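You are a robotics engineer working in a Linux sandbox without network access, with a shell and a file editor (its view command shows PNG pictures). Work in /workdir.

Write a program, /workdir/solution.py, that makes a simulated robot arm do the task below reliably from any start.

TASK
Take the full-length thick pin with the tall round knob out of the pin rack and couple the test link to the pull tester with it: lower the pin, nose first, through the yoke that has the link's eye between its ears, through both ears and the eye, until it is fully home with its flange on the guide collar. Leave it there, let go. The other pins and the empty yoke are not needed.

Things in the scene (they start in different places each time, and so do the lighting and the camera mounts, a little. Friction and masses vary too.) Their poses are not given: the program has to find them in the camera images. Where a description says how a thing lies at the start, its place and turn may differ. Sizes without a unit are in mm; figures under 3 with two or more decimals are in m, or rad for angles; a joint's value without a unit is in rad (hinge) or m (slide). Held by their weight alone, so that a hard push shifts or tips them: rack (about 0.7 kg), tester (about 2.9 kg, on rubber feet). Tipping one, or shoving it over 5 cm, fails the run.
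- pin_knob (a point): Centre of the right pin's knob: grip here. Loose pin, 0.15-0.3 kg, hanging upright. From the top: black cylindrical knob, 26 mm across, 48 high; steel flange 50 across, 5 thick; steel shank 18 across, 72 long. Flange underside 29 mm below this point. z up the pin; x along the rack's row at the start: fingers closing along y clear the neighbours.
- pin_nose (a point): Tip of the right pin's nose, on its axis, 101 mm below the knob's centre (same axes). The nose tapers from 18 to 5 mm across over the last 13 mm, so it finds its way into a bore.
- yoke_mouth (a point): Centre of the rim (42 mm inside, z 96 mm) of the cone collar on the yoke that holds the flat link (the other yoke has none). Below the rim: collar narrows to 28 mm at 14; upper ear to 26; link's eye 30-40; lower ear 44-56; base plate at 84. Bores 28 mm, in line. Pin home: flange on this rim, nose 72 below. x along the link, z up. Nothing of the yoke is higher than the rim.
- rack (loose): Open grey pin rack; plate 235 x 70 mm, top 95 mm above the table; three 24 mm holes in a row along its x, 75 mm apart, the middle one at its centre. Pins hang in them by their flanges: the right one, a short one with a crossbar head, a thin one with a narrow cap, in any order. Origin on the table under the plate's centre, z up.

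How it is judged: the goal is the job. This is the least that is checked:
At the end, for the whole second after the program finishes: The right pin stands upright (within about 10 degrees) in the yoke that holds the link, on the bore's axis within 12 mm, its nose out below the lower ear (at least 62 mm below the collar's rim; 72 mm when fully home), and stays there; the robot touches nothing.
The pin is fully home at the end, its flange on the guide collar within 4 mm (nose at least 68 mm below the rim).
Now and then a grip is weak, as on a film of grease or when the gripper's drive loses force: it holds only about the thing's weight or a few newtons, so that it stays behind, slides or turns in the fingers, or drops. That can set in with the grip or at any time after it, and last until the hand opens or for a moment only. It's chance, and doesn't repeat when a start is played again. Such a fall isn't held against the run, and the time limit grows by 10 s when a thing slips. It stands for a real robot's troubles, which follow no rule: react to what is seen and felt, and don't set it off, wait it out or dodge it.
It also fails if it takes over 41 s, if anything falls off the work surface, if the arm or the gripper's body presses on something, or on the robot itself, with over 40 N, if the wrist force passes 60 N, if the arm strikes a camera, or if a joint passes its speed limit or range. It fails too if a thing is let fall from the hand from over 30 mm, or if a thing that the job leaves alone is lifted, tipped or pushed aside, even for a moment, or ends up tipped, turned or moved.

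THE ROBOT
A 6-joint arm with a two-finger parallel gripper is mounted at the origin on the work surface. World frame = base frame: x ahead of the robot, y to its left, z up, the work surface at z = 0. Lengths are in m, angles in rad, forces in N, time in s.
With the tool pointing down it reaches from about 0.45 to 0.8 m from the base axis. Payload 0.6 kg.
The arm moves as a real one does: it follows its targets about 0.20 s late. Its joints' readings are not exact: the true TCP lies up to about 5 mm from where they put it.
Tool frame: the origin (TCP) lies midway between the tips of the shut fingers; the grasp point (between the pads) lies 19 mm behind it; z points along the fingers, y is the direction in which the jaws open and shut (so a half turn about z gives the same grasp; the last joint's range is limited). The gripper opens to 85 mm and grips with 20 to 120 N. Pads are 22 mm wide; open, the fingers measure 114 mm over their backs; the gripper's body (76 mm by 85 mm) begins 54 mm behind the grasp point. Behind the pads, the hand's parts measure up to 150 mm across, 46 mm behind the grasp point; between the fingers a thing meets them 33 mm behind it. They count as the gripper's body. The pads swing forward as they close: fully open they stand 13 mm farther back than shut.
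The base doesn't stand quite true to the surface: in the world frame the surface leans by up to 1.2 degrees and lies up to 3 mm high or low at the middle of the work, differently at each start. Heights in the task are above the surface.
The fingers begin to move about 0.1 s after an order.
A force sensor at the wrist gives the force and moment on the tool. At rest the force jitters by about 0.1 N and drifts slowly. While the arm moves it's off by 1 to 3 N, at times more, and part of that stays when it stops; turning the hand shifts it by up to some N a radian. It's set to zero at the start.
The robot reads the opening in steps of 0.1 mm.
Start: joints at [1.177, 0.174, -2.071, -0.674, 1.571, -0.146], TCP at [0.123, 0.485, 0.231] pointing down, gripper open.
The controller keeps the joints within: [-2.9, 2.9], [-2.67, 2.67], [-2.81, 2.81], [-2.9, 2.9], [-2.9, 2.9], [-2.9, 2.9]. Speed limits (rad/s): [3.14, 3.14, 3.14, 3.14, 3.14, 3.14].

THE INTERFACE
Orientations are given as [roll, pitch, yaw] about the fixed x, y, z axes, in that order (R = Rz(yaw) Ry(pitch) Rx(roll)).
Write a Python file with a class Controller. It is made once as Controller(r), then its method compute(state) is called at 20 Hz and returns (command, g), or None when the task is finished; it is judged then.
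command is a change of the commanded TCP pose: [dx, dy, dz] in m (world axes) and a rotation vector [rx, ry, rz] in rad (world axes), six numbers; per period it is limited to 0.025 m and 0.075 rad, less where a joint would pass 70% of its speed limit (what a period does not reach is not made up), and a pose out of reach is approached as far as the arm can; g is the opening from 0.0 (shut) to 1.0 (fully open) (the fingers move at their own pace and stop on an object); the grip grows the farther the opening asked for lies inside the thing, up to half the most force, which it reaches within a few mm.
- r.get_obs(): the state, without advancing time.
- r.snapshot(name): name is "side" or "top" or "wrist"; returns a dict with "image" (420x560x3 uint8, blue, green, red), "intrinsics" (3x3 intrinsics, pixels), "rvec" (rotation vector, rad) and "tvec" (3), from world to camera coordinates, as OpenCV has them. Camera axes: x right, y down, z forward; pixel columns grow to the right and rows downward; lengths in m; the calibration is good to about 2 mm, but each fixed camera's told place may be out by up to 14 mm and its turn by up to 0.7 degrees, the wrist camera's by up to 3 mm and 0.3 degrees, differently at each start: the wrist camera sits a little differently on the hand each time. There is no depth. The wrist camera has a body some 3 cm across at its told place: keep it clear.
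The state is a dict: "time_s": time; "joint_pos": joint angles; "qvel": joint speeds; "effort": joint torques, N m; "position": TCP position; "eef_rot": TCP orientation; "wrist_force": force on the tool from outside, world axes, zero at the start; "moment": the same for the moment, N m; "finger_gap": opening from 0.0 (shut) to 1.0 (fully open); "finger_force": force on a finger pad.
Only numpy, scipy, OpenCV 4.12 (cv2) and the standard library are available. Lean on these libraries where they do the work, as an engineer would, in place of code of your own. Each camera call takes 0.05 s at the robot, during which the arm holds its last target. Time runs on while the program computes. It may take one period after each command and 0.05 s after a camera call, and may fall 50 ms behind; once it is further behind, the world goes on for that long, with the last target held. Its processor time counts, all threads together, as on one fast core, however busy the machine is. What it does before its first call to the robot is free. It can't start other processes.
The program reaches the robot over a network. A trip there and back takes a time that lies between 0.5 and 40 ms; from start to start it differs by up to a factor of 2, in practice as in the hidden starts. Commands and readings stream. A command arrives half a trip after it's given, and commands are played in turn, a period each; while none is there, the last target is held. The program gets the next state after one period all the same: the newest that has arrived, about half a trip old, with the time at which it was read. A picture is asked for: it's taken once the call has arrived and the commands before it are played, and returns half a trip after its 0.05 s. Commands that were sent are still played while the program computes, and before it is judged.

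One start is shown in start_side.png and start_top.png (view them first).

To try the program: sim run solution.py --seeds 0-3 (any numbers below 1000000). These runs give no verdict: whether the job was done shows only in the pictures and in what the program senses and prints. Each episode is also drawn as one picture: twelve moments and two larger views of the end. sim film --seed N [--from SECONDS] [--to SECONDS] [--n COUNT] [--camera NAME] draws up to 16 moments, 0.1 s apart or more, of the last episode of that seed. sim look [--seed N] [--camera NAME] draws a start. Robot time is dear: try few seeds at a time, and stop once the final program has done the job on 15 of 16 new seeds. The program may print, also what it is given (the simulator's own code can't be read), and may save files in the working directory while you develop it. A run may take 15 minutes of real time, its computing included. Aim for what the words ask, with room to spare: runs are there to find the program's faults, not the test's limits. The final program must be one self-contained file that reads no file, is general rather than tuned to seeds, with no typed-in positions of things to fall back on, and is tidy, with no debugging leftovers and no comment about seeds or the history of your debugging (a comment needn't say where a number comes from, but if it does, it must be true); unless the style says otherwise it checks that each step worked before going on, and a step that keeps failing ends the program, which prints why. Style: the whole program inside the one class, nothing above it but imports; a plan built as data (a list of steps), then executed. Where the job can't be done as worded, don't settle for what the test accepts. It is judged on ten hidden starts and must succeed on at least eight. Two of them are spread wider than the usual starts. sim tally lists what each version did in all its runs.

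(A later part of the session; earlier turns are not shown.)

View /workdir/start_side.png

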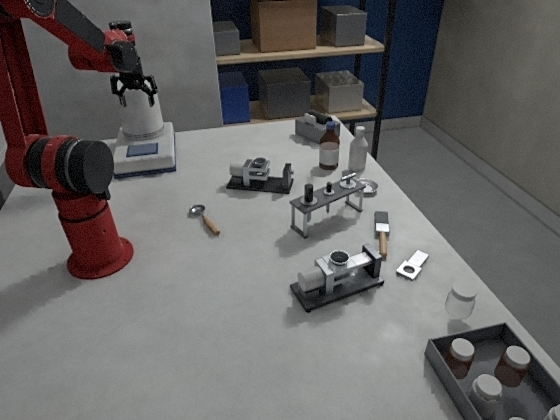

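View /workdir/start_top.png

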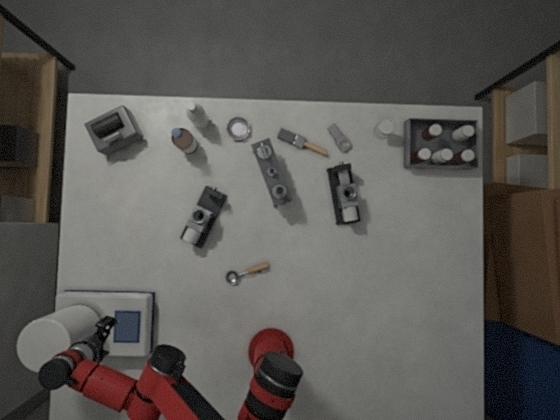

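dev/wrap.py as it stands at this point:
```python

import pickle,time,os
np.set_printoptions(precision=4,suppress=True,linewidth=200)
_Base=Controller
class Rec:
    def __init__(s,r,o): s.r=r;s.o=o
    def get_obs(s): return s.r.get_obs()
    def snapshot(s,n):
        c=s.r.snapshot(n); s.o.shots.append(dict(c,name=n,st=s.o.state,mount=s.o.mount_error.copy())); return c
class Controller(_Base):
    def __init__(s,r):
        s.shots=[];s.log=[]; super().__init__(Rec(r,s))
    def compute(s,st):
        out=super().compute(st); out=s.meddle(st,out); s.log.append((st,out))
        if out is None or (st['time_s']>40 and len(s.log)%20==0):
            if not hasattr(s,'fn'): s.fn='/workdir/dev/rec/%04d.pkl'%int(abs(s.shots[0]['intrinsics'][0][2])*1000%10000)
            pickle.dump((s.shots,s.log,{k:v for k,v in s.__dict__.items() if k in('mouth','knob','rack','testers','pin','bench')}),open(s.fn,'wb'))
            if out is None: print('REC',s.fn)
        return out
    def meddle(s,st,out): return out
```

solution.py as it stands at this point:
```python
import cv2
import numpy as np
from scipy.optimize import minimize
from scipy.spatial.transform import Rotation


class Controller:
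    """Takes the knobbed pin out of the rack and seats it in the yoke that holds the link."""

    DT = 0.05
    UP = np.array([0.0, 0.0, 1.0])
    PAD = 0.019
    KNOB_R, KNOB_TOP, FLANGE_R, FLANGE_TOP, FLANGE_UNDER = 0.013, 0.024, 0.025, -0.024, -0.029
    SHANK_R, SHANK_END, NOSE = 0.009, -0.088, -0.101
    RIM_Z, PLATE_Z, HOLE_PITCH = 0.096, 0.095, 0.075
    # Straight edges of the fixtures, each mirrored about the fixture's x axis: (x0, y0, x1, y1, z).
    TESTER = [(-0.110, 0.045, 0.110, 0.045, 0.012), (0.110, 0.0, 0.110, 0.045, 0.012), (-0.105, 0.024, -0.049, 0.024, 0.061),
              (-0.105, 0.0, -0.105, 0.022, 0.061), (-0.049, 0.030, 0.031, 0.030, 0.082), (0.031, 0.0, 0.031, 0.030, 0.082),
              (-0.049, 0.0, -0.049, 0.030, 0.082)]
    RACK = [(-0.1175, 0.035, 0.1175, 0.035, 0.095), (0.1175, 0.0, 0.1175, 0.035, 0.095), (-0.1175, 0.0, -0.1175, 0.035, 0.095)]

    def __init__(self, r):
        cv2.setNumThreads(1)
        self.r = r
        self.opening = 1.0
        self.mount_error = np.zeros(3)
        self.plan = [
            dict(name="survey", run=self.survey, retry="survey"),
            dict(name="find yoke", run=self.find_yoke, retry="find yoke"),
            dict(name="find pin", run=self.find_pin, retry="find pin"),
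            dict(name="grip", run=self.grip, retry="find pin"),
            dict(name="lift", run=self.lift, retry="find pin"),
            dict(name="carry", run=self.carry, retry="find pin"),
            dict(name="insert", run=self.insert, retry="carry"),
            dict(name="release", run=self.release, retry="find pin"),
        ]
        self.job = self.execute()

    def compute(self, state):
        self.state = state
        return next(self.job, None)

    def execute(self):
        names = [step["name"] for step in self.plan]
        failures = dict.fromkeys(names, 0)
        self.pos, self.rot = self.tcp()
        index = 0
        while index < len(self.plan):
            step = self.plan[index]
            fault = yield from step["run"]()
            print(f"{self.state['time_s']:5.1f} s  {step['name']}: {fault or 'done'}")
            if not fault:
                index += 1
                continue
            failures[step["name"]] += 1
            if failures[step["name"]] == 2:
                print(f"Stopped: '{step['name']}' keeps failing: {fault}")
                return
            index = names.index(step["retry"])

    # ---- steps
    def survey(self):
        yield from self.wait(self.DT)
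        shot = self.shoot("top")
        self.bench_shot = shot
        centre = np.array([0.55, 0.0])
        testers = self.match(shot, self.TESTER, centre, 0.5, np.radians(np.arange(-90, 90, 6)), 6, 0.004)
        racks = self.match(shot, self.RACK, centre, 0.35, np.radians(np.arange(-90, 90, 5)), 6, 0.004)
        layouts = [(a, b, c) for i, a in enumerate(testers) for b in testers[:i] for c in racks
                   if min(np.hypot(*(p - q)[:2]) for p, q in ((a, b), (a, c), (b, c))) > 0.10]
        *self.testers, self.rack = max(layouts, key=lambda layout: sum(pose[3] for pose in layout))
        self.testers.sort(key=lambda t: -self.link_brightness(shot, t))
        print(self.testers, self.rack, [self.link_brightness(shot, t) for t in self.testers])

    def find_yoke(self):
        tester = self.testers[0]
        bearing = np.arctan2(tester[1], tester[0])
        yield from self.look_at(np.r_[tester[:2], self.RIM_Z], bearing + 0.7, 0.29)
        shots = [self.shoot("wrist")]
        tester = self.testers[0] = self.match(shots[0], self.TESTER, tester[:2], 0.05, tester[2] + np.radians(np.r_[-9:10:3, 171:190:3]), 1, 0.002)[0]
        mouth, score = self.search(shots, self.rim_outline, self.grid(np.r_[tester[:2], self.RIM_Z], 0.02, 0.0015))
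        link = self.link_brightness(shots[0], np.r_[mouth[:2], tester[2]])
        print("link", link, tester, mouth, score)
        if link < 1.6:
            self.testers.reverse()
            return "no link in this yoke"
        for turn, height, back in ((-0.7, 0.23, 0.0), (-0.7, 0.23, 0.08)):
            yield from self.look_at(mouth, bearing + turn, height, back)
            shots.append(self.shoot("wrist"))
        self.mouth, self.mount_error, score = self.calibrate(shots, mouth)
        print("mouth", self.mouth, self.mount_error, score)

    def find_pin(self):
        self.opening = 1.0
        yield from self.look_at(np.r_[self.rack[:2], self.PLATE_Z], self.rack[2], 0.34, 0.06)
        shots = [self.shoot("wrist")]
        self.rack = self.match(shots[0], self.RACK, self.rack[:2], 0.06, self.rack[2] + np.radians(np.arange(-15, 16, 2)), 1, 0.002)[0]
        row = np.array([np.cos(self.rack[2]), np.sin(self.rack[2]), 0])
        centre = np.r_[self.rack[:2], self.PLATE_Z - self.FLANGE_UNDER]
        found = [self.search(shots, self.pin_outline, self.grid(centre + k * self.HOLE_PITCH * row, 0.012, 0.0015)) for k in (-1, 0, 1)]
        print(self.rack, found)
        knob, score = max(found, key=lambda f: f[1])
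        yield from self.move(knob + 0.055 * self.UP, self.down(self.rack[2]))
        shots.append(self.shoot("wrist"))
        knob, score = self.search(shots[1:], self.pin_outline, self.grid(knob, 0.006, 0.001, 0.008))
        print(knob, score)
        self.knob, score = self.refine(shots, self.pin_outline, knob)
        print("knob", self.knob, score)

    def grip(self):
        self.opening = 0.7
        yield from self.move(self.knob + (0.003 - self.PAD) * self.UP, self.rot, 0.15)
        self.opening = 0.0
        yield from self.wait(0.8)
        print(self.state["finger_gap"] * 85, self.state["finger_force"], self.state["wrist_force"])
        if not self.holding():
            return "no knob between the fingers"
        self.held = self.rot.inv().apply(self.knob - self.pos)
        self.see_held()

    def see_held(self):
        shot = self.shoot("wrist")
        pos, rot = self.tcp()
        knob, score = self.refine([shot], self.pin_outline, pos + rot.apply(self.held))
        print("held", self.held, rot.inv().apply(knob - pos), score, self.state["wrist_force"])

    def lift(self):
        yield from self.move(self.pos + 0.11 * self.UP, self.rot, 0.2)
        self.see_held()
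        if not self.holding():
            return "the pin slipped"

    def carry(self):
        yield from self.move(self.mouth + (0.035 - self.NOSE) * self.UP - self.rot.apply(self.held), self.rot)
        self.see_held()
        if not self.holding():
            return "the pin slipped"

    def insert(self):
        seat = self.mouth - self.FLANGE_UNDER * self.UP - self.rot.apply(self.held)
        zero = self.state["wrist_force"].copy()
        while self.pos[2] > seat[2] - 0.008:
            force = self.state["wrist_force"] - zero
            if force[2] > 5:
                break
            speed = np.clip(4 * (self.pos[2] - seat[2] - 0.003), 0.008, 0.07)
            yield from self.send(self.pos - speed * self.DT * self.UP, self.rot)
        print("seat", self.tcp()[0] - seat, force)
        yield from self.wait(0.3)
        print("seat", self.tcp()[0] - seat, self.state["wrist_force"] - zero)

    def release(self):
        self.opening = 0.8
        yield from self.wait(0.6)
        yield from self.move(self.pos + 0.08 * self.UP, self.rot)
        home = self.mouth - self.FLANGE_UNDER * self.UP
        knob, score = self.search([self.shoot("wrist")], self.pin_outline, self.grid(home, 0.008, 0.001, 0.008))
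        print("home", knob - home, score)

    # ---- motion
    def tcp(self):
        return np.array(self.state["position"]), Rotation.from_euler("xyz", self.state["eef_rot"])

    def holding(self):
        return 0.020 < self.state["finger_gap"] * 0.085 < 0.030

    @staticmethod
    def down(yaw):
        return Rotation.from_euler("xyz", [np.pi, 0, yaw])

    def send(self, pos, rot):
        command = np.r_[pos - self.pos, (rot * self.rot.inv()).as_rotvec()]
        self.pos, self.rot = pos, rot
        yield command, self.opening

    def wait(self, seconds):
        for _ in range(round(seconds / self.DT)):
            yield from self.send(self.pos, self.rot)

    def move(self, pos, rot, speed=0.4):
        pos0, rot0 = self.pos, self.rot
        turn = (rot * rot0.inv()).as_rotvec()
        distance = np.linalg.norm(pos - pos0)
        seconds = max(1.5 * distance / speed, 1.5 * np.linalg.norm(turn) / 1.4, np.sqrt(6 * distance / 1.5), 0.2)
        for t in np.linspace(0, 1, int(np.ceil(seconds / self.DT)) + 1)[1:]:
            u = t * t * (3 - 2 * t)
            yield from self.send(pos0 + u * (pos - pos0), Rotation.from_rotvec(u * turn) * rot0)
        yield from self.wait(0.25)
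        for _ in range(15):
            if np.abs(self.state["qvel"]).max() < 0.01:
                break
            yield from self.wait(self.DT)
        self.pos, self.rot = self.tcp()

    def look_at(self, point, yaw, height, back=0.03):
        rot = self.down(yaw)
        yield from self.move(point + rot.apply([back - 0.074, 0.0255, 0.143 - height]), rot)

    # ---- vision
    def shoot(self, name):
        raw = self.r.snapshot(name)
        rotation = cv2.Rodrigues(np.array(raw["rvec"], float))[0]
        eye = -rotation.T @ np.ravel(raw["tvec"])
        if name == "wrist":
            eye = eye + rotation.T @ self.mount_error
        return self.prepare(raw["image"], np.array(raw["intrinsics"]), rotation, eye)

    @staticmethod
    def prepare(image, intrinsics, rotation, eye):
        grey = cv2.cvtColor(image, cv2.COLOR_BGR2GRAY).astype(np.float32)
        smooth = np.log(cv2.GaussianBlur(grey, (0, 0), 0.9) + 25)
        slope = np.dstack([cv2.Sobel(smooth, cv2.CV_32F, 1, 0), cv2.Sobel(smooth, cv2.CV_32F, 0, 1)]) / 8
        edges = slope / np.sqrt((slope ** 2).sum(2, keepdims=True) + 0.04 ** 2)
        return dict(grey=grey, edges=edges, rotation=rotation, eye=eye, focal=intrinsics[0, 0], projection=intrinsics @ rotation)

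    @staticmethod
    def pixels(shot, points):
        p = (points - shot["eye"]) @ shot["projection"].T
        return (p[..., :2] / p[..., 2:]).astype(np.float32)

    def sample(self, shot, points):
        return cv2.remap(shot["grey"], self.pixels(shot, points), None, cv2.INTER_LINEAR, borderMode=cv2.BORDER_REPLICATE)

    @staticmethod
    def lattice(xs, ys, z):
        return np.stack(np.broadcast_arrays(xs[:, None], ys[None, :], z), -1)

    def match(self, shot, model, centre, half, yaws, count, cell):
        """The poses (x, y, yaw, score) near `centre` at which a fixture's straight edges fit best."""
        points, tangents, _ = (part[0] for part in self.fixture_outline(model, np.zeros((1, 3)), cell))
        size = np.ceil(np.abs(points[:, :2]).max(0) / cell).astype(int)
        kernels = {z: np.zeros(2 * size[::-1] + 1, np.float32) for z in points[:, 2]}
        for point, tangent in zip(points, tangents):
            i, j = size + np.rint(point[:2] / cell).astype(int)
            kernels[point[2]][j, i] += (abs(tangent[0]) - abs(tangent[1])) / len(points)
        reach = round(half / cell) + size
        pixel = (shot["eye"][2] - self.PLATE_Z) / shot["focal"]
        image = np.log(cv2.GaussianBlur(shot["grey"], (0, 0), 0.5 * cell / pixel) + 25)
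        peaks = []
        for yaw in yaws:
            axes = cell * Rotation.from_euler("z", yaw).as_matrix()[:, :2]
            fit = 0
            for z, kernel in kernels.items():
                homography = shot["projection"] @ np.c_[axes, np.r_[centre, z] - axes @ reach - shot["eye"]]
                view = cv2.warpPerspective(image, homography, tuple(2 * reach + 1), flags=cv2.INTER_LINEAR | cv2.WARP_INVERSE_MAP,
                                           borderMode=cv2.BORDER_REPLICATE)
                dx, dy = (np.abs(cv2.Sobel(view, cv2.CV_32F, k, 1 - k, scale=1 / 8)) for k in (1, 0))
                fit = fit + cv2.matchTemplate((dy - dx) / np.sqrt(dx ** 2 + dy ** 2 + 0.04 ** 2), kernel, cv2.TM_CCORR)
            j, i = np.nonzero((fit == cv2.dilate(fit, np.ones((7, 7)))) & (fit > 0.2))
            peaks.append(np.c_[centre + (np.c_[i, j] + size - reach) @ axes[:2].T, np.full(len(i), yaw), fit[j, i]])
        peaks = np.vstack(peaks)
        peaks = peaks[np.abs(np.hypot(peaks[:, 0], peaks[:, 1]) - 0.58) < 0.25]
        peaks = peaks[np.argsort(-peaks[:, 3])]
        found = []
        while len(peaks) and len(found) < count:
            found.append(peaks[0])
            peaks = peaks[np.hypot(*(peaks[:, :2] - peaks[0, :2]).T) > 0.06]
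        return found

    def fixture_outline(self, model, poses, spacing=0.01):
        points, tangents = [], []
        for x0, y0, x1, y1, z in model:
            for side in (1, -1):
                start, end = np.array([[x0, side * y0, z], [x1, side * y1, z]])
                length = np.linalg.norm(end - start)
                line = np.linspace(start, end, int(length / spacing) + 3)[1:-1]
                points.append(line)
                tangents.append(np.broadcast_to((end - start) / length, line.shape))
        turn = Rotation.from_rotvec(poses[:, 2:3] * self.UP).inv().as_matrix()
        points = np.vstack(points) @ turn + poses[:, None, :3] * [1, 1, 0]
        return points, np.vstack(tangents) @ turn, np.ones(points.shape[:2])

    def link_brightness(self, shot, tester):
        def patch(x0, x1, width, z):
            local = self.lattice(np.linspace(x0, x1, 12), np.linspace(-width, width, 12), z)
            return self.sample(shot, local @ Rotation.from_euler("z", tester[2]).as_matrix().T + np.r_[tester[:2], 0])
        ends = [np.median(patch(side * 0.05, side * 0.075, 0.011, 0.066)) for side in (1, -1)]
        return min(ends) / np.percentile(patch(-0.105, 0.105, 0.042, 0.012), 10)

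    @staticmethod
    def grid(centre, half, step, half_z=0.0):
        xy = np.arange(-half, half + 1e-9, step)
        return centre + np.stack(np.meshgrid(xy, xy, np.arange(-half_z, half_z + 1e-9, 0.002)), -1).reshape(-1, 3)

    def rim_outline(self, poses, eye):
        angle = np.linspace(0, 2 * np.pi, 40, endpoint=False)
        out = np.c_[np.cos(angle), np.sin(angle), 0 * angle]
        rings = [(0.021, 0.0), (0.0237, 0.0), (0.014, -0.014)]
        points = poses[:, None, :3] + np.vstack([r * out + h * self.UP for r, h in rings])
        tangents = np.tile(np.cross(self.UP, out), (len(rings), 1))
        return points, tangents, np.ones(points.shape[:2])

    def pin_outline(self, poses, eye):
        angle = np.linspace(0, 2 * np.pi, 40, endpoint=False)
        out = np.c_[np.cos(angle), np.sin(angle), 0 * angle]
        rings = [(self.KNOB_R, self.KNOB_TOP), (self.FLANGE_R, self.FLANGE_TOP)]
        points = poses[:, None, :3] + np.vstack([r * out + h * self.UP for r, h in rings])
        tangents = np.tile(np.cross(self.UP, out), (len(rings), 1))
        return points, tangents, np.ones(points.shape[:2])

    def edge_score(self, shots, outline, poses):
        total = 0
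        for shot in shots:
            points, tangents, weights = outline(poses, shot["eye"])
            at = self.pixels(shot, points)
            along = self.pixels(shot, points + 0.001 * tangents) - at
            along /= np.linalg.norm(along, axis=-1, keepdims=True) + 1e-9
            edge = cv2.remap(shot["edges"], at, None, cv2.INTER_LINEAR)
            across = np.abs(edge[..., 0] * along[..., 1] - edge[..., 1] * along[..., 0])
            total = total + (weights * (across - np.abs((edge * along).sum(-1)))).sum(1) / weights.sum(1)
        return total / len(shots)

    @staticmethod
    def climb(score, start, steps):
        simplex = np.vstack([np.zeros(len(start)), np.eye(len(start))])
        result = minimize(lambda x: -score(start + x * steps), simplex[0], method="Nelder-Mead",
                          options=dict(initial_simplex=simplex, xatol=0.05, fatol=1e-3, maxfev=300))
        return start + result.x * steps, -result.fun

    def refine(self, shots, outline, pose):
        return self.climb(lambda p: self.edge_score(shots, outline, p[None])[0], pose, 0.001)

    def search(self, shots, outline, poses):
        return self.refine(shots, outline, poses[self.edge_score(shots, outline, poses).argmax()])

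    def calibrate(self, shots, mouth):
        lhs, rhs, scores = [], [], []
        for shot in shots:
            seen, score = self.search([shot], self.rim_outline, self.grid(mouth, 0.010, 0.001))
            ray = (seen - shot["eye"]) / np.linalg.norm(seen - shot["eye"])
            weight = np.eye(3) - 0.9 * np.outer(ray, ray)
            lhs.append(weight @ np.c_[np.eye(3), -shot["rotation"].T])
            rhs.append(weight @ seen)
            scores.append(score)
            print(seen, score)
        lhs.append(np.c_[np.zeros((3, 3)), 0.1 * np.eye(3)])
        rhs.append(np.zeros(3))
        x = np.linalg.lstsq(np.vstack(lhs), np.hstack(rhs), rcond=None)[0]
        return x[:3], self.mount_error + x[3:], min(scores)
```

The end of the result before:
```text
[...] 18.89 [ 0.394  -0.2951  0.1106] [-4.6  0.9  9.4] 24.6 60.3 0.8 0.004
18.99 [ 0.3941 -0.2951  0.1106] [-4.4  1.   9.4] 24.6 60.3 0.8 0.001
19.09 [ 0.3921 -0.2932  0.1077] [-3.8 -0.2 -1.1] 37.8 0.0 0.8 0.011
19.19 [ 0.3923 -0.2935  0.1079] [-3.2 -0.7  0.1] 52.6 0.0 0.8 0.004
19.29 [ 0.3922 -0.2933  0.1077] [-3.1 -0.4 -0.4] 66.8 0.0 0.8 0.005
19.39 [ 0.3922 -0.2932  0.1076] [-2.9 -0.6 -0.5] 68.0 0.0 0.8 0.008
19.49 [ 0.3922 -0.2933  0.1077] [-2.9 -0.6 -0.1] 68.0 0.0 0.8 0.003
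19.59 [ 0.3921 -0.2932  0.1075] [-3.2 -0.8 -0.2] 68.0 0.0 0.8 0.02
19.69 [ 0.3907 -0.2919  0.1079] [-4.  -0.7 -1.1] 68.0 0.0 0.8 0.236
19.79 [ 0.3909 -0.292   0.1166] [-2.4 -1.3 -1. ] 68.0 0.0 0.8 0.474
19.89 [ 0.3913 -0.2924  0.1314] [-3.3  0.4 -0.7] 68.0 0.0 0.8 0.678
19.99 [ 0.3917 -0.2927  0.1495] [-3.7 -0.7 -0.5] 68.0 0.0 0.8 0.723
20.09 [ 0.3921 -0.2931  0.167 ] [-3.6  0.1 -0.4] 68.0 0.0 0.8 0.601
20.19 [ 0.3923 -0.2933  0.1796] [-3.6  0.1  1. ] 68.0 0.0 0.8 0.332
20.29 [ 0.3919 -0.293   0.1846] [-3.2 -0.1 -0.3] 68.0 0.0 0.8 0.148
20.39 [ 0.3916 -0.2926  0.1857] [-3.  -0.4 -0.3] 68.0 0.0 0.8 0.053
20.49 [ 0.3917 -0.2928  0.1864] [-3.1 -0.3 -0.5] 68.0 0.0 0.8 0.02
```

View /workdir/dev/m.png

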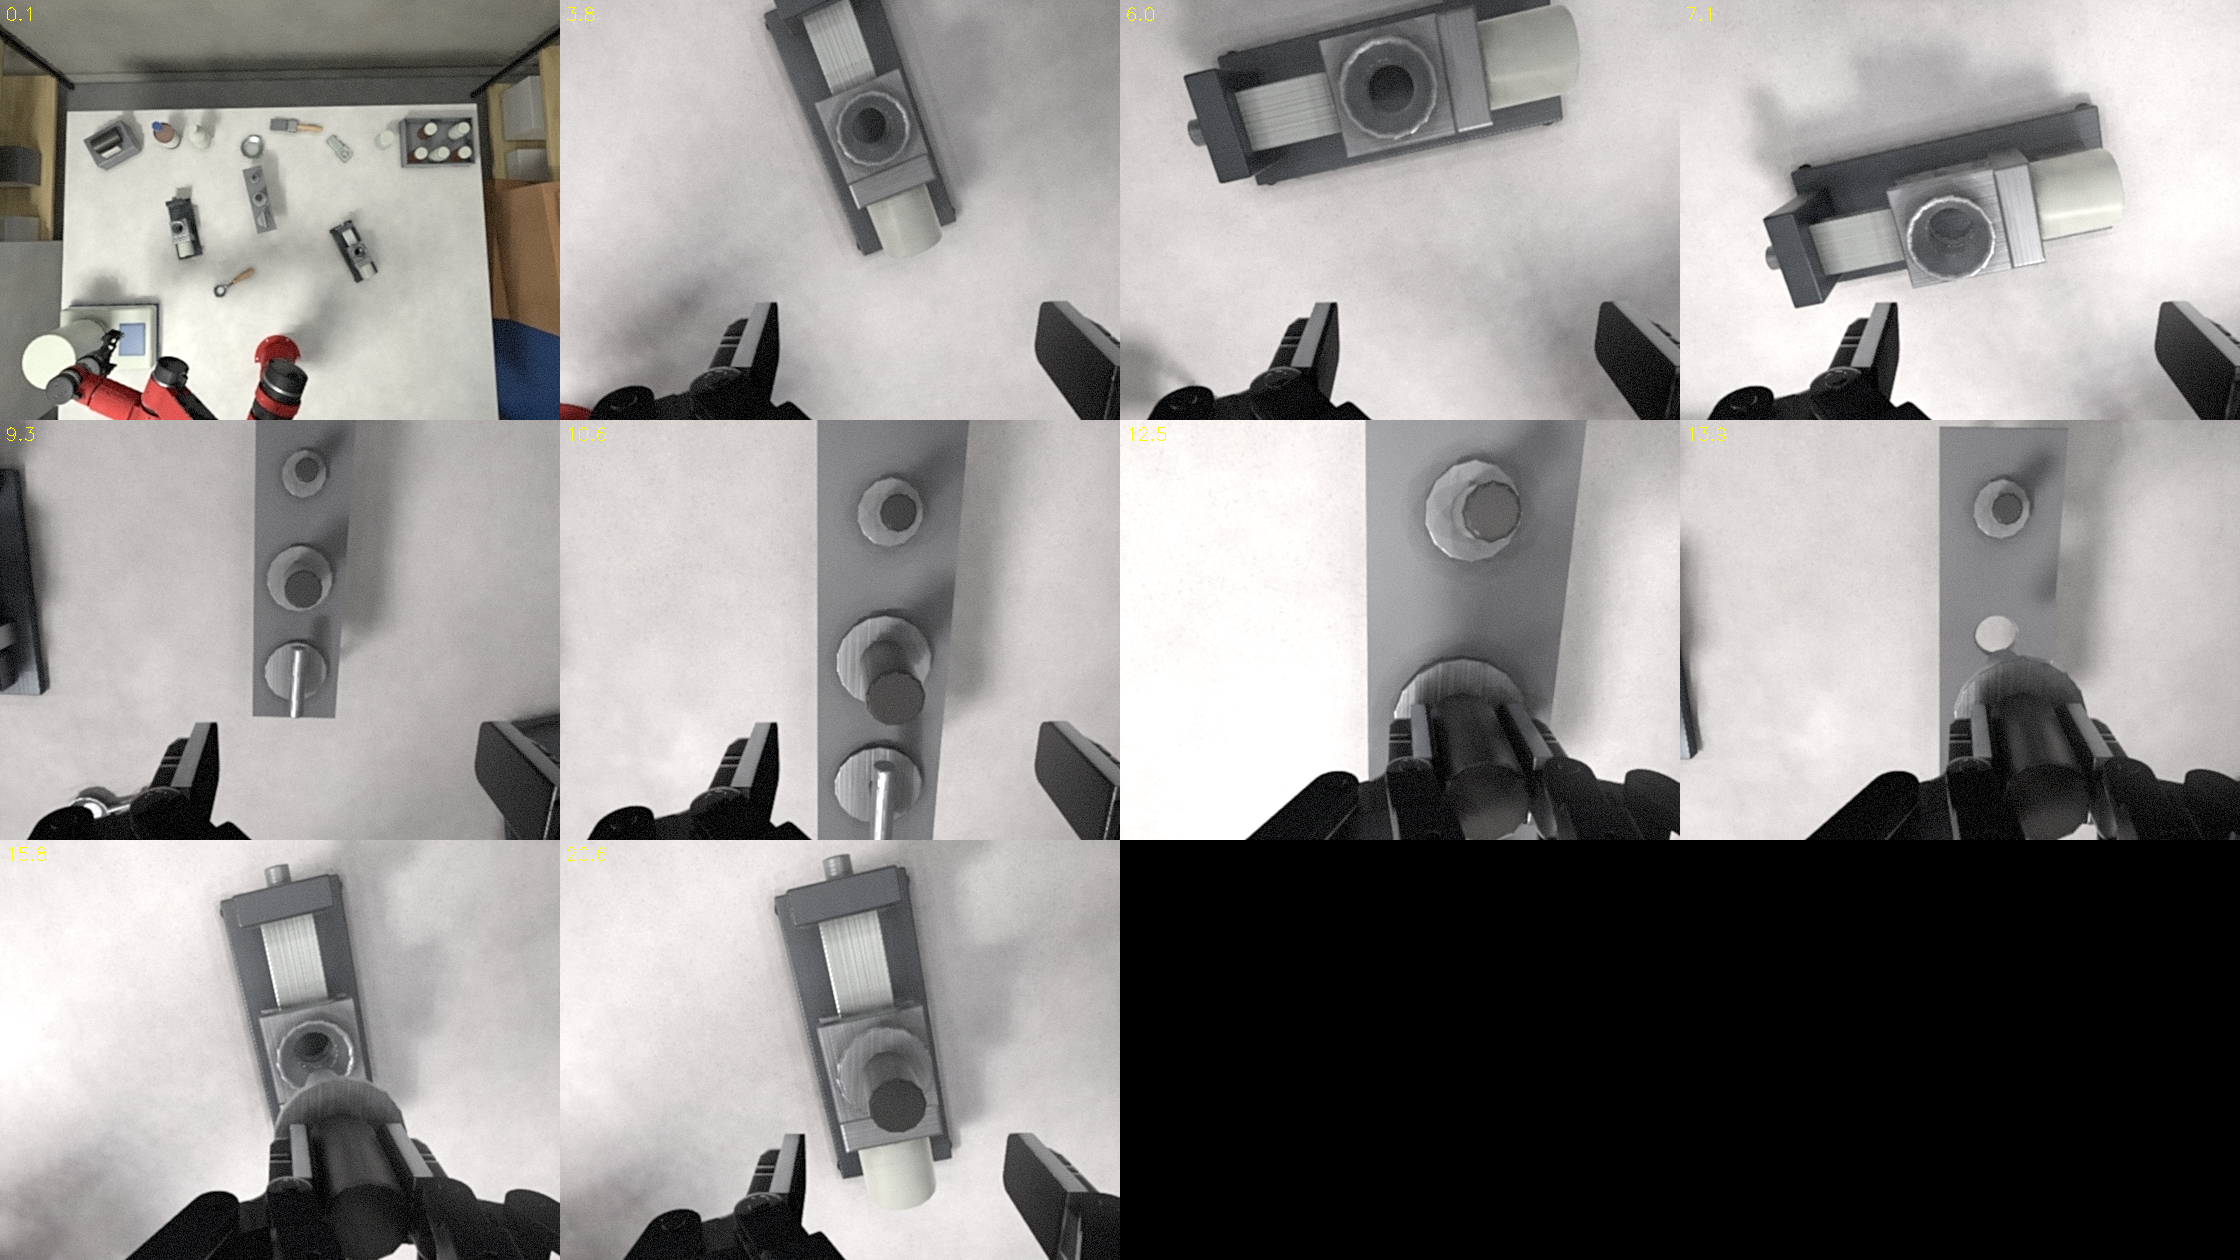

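```bash
cd /workdir; cat > dev/edit5.py <<'E'
s=open('/workdir/solution.py').read()
def rep(a,b):
    global s
    assert a in s,a
    s=s.replace(a,b)
rep("""            yield from self.send(pos0 + u * (pos - pos0), Rotation""","""            p = pos0 + u * (pos - pos0)
            p[:2] *= ((1 - u) * np.hypot(*pos0[:2]) + u * np.hypot(*pos[:2])) / np.hypot(*p[:2])
            yield from self.send(p, Rotation""")
rep("""((-0.7, 0.23, 0.0), (-0.7, 0.23, 0.08))""","""((-0.7, 0.30, 0.03), (-0.7, 0.21, 0.09))""")
rep("bearing + 0.7, 0.29)","bearing + 0.7, 0.27, 0.06)")
rep("0.34, 0.06)","0.35, 0.08)")
open('/workdir/solution.py','w').write(s)
E
python3 dev/edit5.py
sed -i "s#s.fn='/workdir/dev/rec/%04d.pkl'%.*#s.fn='/workdir/dev/rec/%04d.pkl'%int(abs(np.sum(s.shots[0]['tvec']))*1e6%10000)#" dev/wrap.py
cat > dev/drop1.py <<'E'

_B2=Controller
class Controller(_B2):
    def carry(s):
        goal=s.mouth + (0.035 - s.NOSE) * s.UP - s.rot.apply(s.held)
        p0=s.pos.copy(); f=[.15,.35,.55,.75][len(os.listdir('/workdir/dev/rec'))%4 if 0 else int(abs(np.sum(s.shots[0]['tvec']))*1e6)%4]
        print('frac',f)
        for c in s.move(goal,s.rot,.3):
            if np.linalg.norm(s.state['position']-p0)>f*np.linalg.norm(goal-p0): break
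            yield c
        s.opening=1.0; at=s.state['position'].copy()
        yield from s.wait(.3)
        yield from s.look_at(np.r_[at[:2],0.],np.arctan2(at[1],at[0]),.48,.1)
        for i in range(5):
            s.shoot('wrist'); yield from s.wait(.6)
        s.shoot('top'); s.shoot('side')
        s.plan[:]=[]
E
cat solution.py dev/wrap.py dev/drop1.py > dev/t.py;  sim run dev/t.py --seeds 3-6
```

```text
seed 3: ran (27.11 s, 0.53 s of it while the program computed)
  peaks (forces smoothed over 0.04 s; joint_speed as a share of its limit): {'wrist_N': 4.17, 'joint_speed': 0.42}
  printed:
    [array([ 0.5506, -0.2734,  0.1047,  0.5808]), array([ 0.4876,  0.2479, -0.1047,  0.6243])] [ 0.5799  0.0313 -0.1745  0.6533] [np.float32(3.8132915), np.float32(2.3618813)]
      0.1 s  survey: done
    link 3.430092 [ 0.5499 -0.2595  0.0524  0.4741] [ 0.5509 -0.2597  0.0981] 0.7257478228459756
    [ 0.5509 -0.2597  0.0982] 0.725762344027559
    [ 0.5524 -0.26    0.0985] 0.6872148131330807
    [ 0.5519 -0.2611  0.098 ] 0.6686782271057988
    mouth [ 0.5514 -0.2609  0.0964] [ 0.0008 -0.0004 -0.0001] 0.6686782271057988
      7.5 s  find yoke: done
    [ 0.5782  0.0438 -0.192   0.7205] [(array([0.5078, 0.0557, 0.1282]), np.float64(0.4719186257570982)), (array([0.5891, 0.0403, 0.1238]), np.float64(0.2920565256150439)), (array([0.6603, 0.0401, 0.1243]), np.float64(0.1739139186567627))]
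    [0.5032 0.0574 0.1195] 0.5525190545246005
    knob [0.5033 0.0574 0.1197] 0.49128487654961644
     10.6 s  find pin: done
    24.631088992974238 59.27533686161041 [-0.4606 -1.6756  2.1673]
    held [ 0.0002  0.0002 -0.0162] [ 0.0002  0.0003 -0.0173] 0.24014944867230953 [-0.4606 -1.6756  2.1673]
     12.7 s  grip: done
    held [ 0.0002  0.0002 -0.0162] [-0.0005  0.0005 -0.0162] 0.06178261055611074 [-0.3152 -1.2345 -0.4047]
     14.1 s  lift: the pin slipped
    [ 0.5782  0.0438 -0.1745  0.7446] [(array([0.4974, 0.0579, 0.1142]), np.float64(0.5160052135586739)), (array([0.5891, 0.042 , 0.1246]), np.float64(0.35236199034843596)), (array([0.6606, 0.0392, 0.1256]), np.float64(0.2060636133654043))]
    [0.5004 0.0568 0.1206] 0.5154085692018271
    knob [0.5004 0.057  0.1211] 0.4870230649248697
     16.8 s  find pin: done
    24.631088992974238 59.185463190078735 [-0.2409 -1.5474  2.4505]
    held [ 0.0003  0.0004 -0.016 ] [ 0.001  -0.0007 -0.018 ] 0.29283699076622727 [-0.2409 -1.5474  2.4505]
     18.8 s  grip: done
    held [ 0.0003  0.0004 -0.016 ] [ 0.0002 -0.0005 -0.0162] 0.2792448888067156 [ 0.0136 -1.4826 -2.4941]
     20.2 s  lift: done
    frac 0.15
     25.7 s  carry: done
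    REC /workdir/dev/rec/7456.pkl
seed 4: ran (19.68 s, 0.5 s of it while the program computed)
  peaks (forces smoothed over 0.04 s; joint_speed as a share of its limit): {'wrist_N': 4.37, 'joint_speed': 0.44}
  printed:
    [array([ 0.6314,  0.2221, -0.4189,  0.6386]), array([ 0.5283, -0.2749, -0.4189,  0.6943])] [ 0.55   -0.02    0.      0.7201] [np.float32(4.1121306), np.float32(1.4170872)]
      0.1 s  survey: done
    link 4.0053186 [ 0.6375  0.226  -0.4189  0.5624] [0.6392 0.2251 0.1012] 0.6298118472099304
    [0.6392 0.2251 0.1012] 0.6298118472099304
    [0.6402 0.225  0.1017] 0.6559842361137271
    [0.6413 0.2238 0.1011] 0.6317985381310185
    mouth [0.6396 0.224  0.0984] [0.0008 0.0002 0.    ] 0.6298118472099304
      6.5 s  find yoke: done
    [ 0.5599 -0.0262 -0.0175  0.8726] [(array([ 0.482 , -0.0352,  0.1237]), np.float64(0.17433950763661415)), (array([ 0.5602, -0.0257,  0.1237]), np.float64(0.3291265412699431)), (array([ 0.6364, -0.027 ,  0.1194]), np.float64(0.8388711664825678))]
    [ 0.6345 -0.0288  0.1205] 0.6791459683328867
    knob [ 0.6365 -0.0272  0.1246] 0.6111632216721774
      9.4 s  find pin: done
    24.631088992974238 59.42855715751648 [-0.3784  3.4956  2.4761]
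    held [-0.0006  0.0002 -0.0156] [-0.0005 -0.0007 -0.0157] 0.3096247130073607 [-0.3784  3.4956  2.4761]
     11.3 s  grip: done
    held [-0.0006  0.0002 -0.0156] [-0.0013  0.0004 -0.0158] 0.30334225492551925 [ 0.4175  3.2817 -2.169 ]
     12.7 s  lift: done
    frac 0.35
     18.3 s  carry: done
    REC /workdir/dev/rec/9045.pkl
seed 5: ran (20.72 s, 0.44 s of it while the program computed)
  peaks (forces smoothed over 0.04 s; joint_speed as a share of its limit): {'wrist_N': 8.84, 'joint_speed': 0.41}
  printed:
    [array([ 0.5349, -0.3403, -0.2094,  0.5389]), array([ 0.5198,  0.3532, -0.6283,  0.5988])] [ 0.5927 -0.0581 -0.3491  0.7931] [np.float32(4.446089), np.float32(1.846562)]
      0.1 s  survey: done
    link 4.5903177 [ 0.5423 -0.3439 -0.2094  0.4161] [ 0.5441 -0.3473  0.0911] 0.6648705488691727
    [ 0.5441 -0.3473  0.0912] 0.6650550667196512
    [ 0.5431 -0.3489  0.0918] 0.6048098760346572
    [ 0.5421 -0.3489  0.0871] 0.6418660371253888
    mouth [ 0.5431 -0.3479  0.0881] [-0.0008  0.0008  0.0002] 0.6048098760346572
      7.5 s  find yoke: done
    [ 0.5977 -0.0555 -0.2967  0.6639] [(array([ 0.5258, -0.0323,  0.126 ]), np.float64(0.20957511723972858)), (array([ 0.6074, -0.0604,  0.1232]), np.float64(0.31763895503245293)), (array([ 0.6687, -0.0789,  0.1176]), np.float64(0.7087580738589168))]
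    [ 0.6656 -0.0802  0.1155] 0.5791815503500402
    knob [ 0.6656 -0.0802  0.1154] 0.3868170684145298
     10.5 s  find pin: done
    24.631088992974238 59.847494967361854 [ 1.7667 -2.6692  7.9151]
    held [-0.0004  0.0003 -0.0159] [-0.0005  0.0002 -0.0162] 0.1830178014934063 [ 1.7667 -2.6692  7.9151]
     12.5 s  grip: done
    held [-0.0004  0.0003 -0.0159] [ 0.0001  0.0003 -0.0179] 0.32601570757105947 [ 2.5594 -1.2813 -1.8679]
     13.8 s  lift: done
    frac 0.15
     19.3 s  carry: done
    REC /workdir/dev/rec/0648.pkl
seed 6: ran (20.07 s, 0.73 s of it while the program computed)
  peaks (forces smoothed over 0.04 s; joint_speed as a share of its limit): {'wrist_N': 3.64, 'joint_speed': 0.43}
  printed:
    [array([ 0.4607,  0.3754, -0.1047,  0.5968]), array([ 0.5728, -0.255 ,  0.1047,  0.6655])] [ 0.51   -0.04    0.      0.7698] [np.float32(2.8863413), np.float32(1.020168)]
      0.1 s  survey: done
    link 7.4856205 [ 0.4711  0.3783 -0.1047  0.5311] [0.4723 0.3786 0.0976] 0.6490304215500752
    [0.4722 0.3787 0.098 ] 0.6497432018630207
    [0.471  0.3815 0.0982] 0.6642565436661243
    [0.4705 0.3805 0.1021] 0.7134182223429283
    mouth [0.4724 0.381  0.1026] [-0.0001 -0.0012 -0.0004] 0.6497432018630207
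      6.0 s  find yoke: done
    [ 0.5143 -0.0342 -0.0524  0.8058] [(array([ 0.4358, -0.03  ,  0.1246]), np.float64(0.28608313862932844)), (array([ 0.5138, -0.0345,  0.1246]), np.float64(0.7257221136242151)), (array([ 0.59  , -0.0376,  0.1396]), np.float64(0.43188800970092417))]
    [ 0.5132 -0.0353  0.1244] 0.648360753711313
    knob [ 0.5137 -0.0349  0.1255] 0.6612309733871371
      9.4 s  find pin: done
    24.631088992974238 59.00618612766266 [ 1.0211 -3.2856  2.5636]
    held [ 0.0002  0.0003 -0.0163] [ 0.      0.0004 -0.0175] 0.2782507188618183 [ 1.0211 -3.2856  2.5636]
     11.4 s  grip: done
    held [ 0.0002  0.0003 -0.0163] [ 0.0005  0.0004 -0.0162] 0.19684039559215308 [ 1.2917 -3.2399 -1.8232]
     12.8 s  lift: done
    frac 0.35
     18.7 s  carry: done
    REC /workdir/dev/rec/7581.pkl
seed 3 drawn, picture: /workdir/pics/film_9_3.png
seed 4 drawn, picture: /workdir/pics/film_9_4.png
seed 5 drawn, picture: /workdir/pics/film_9_5.png
seed 6 drawn, picture: /workdir/pics/film_9_6.png
4 run
```

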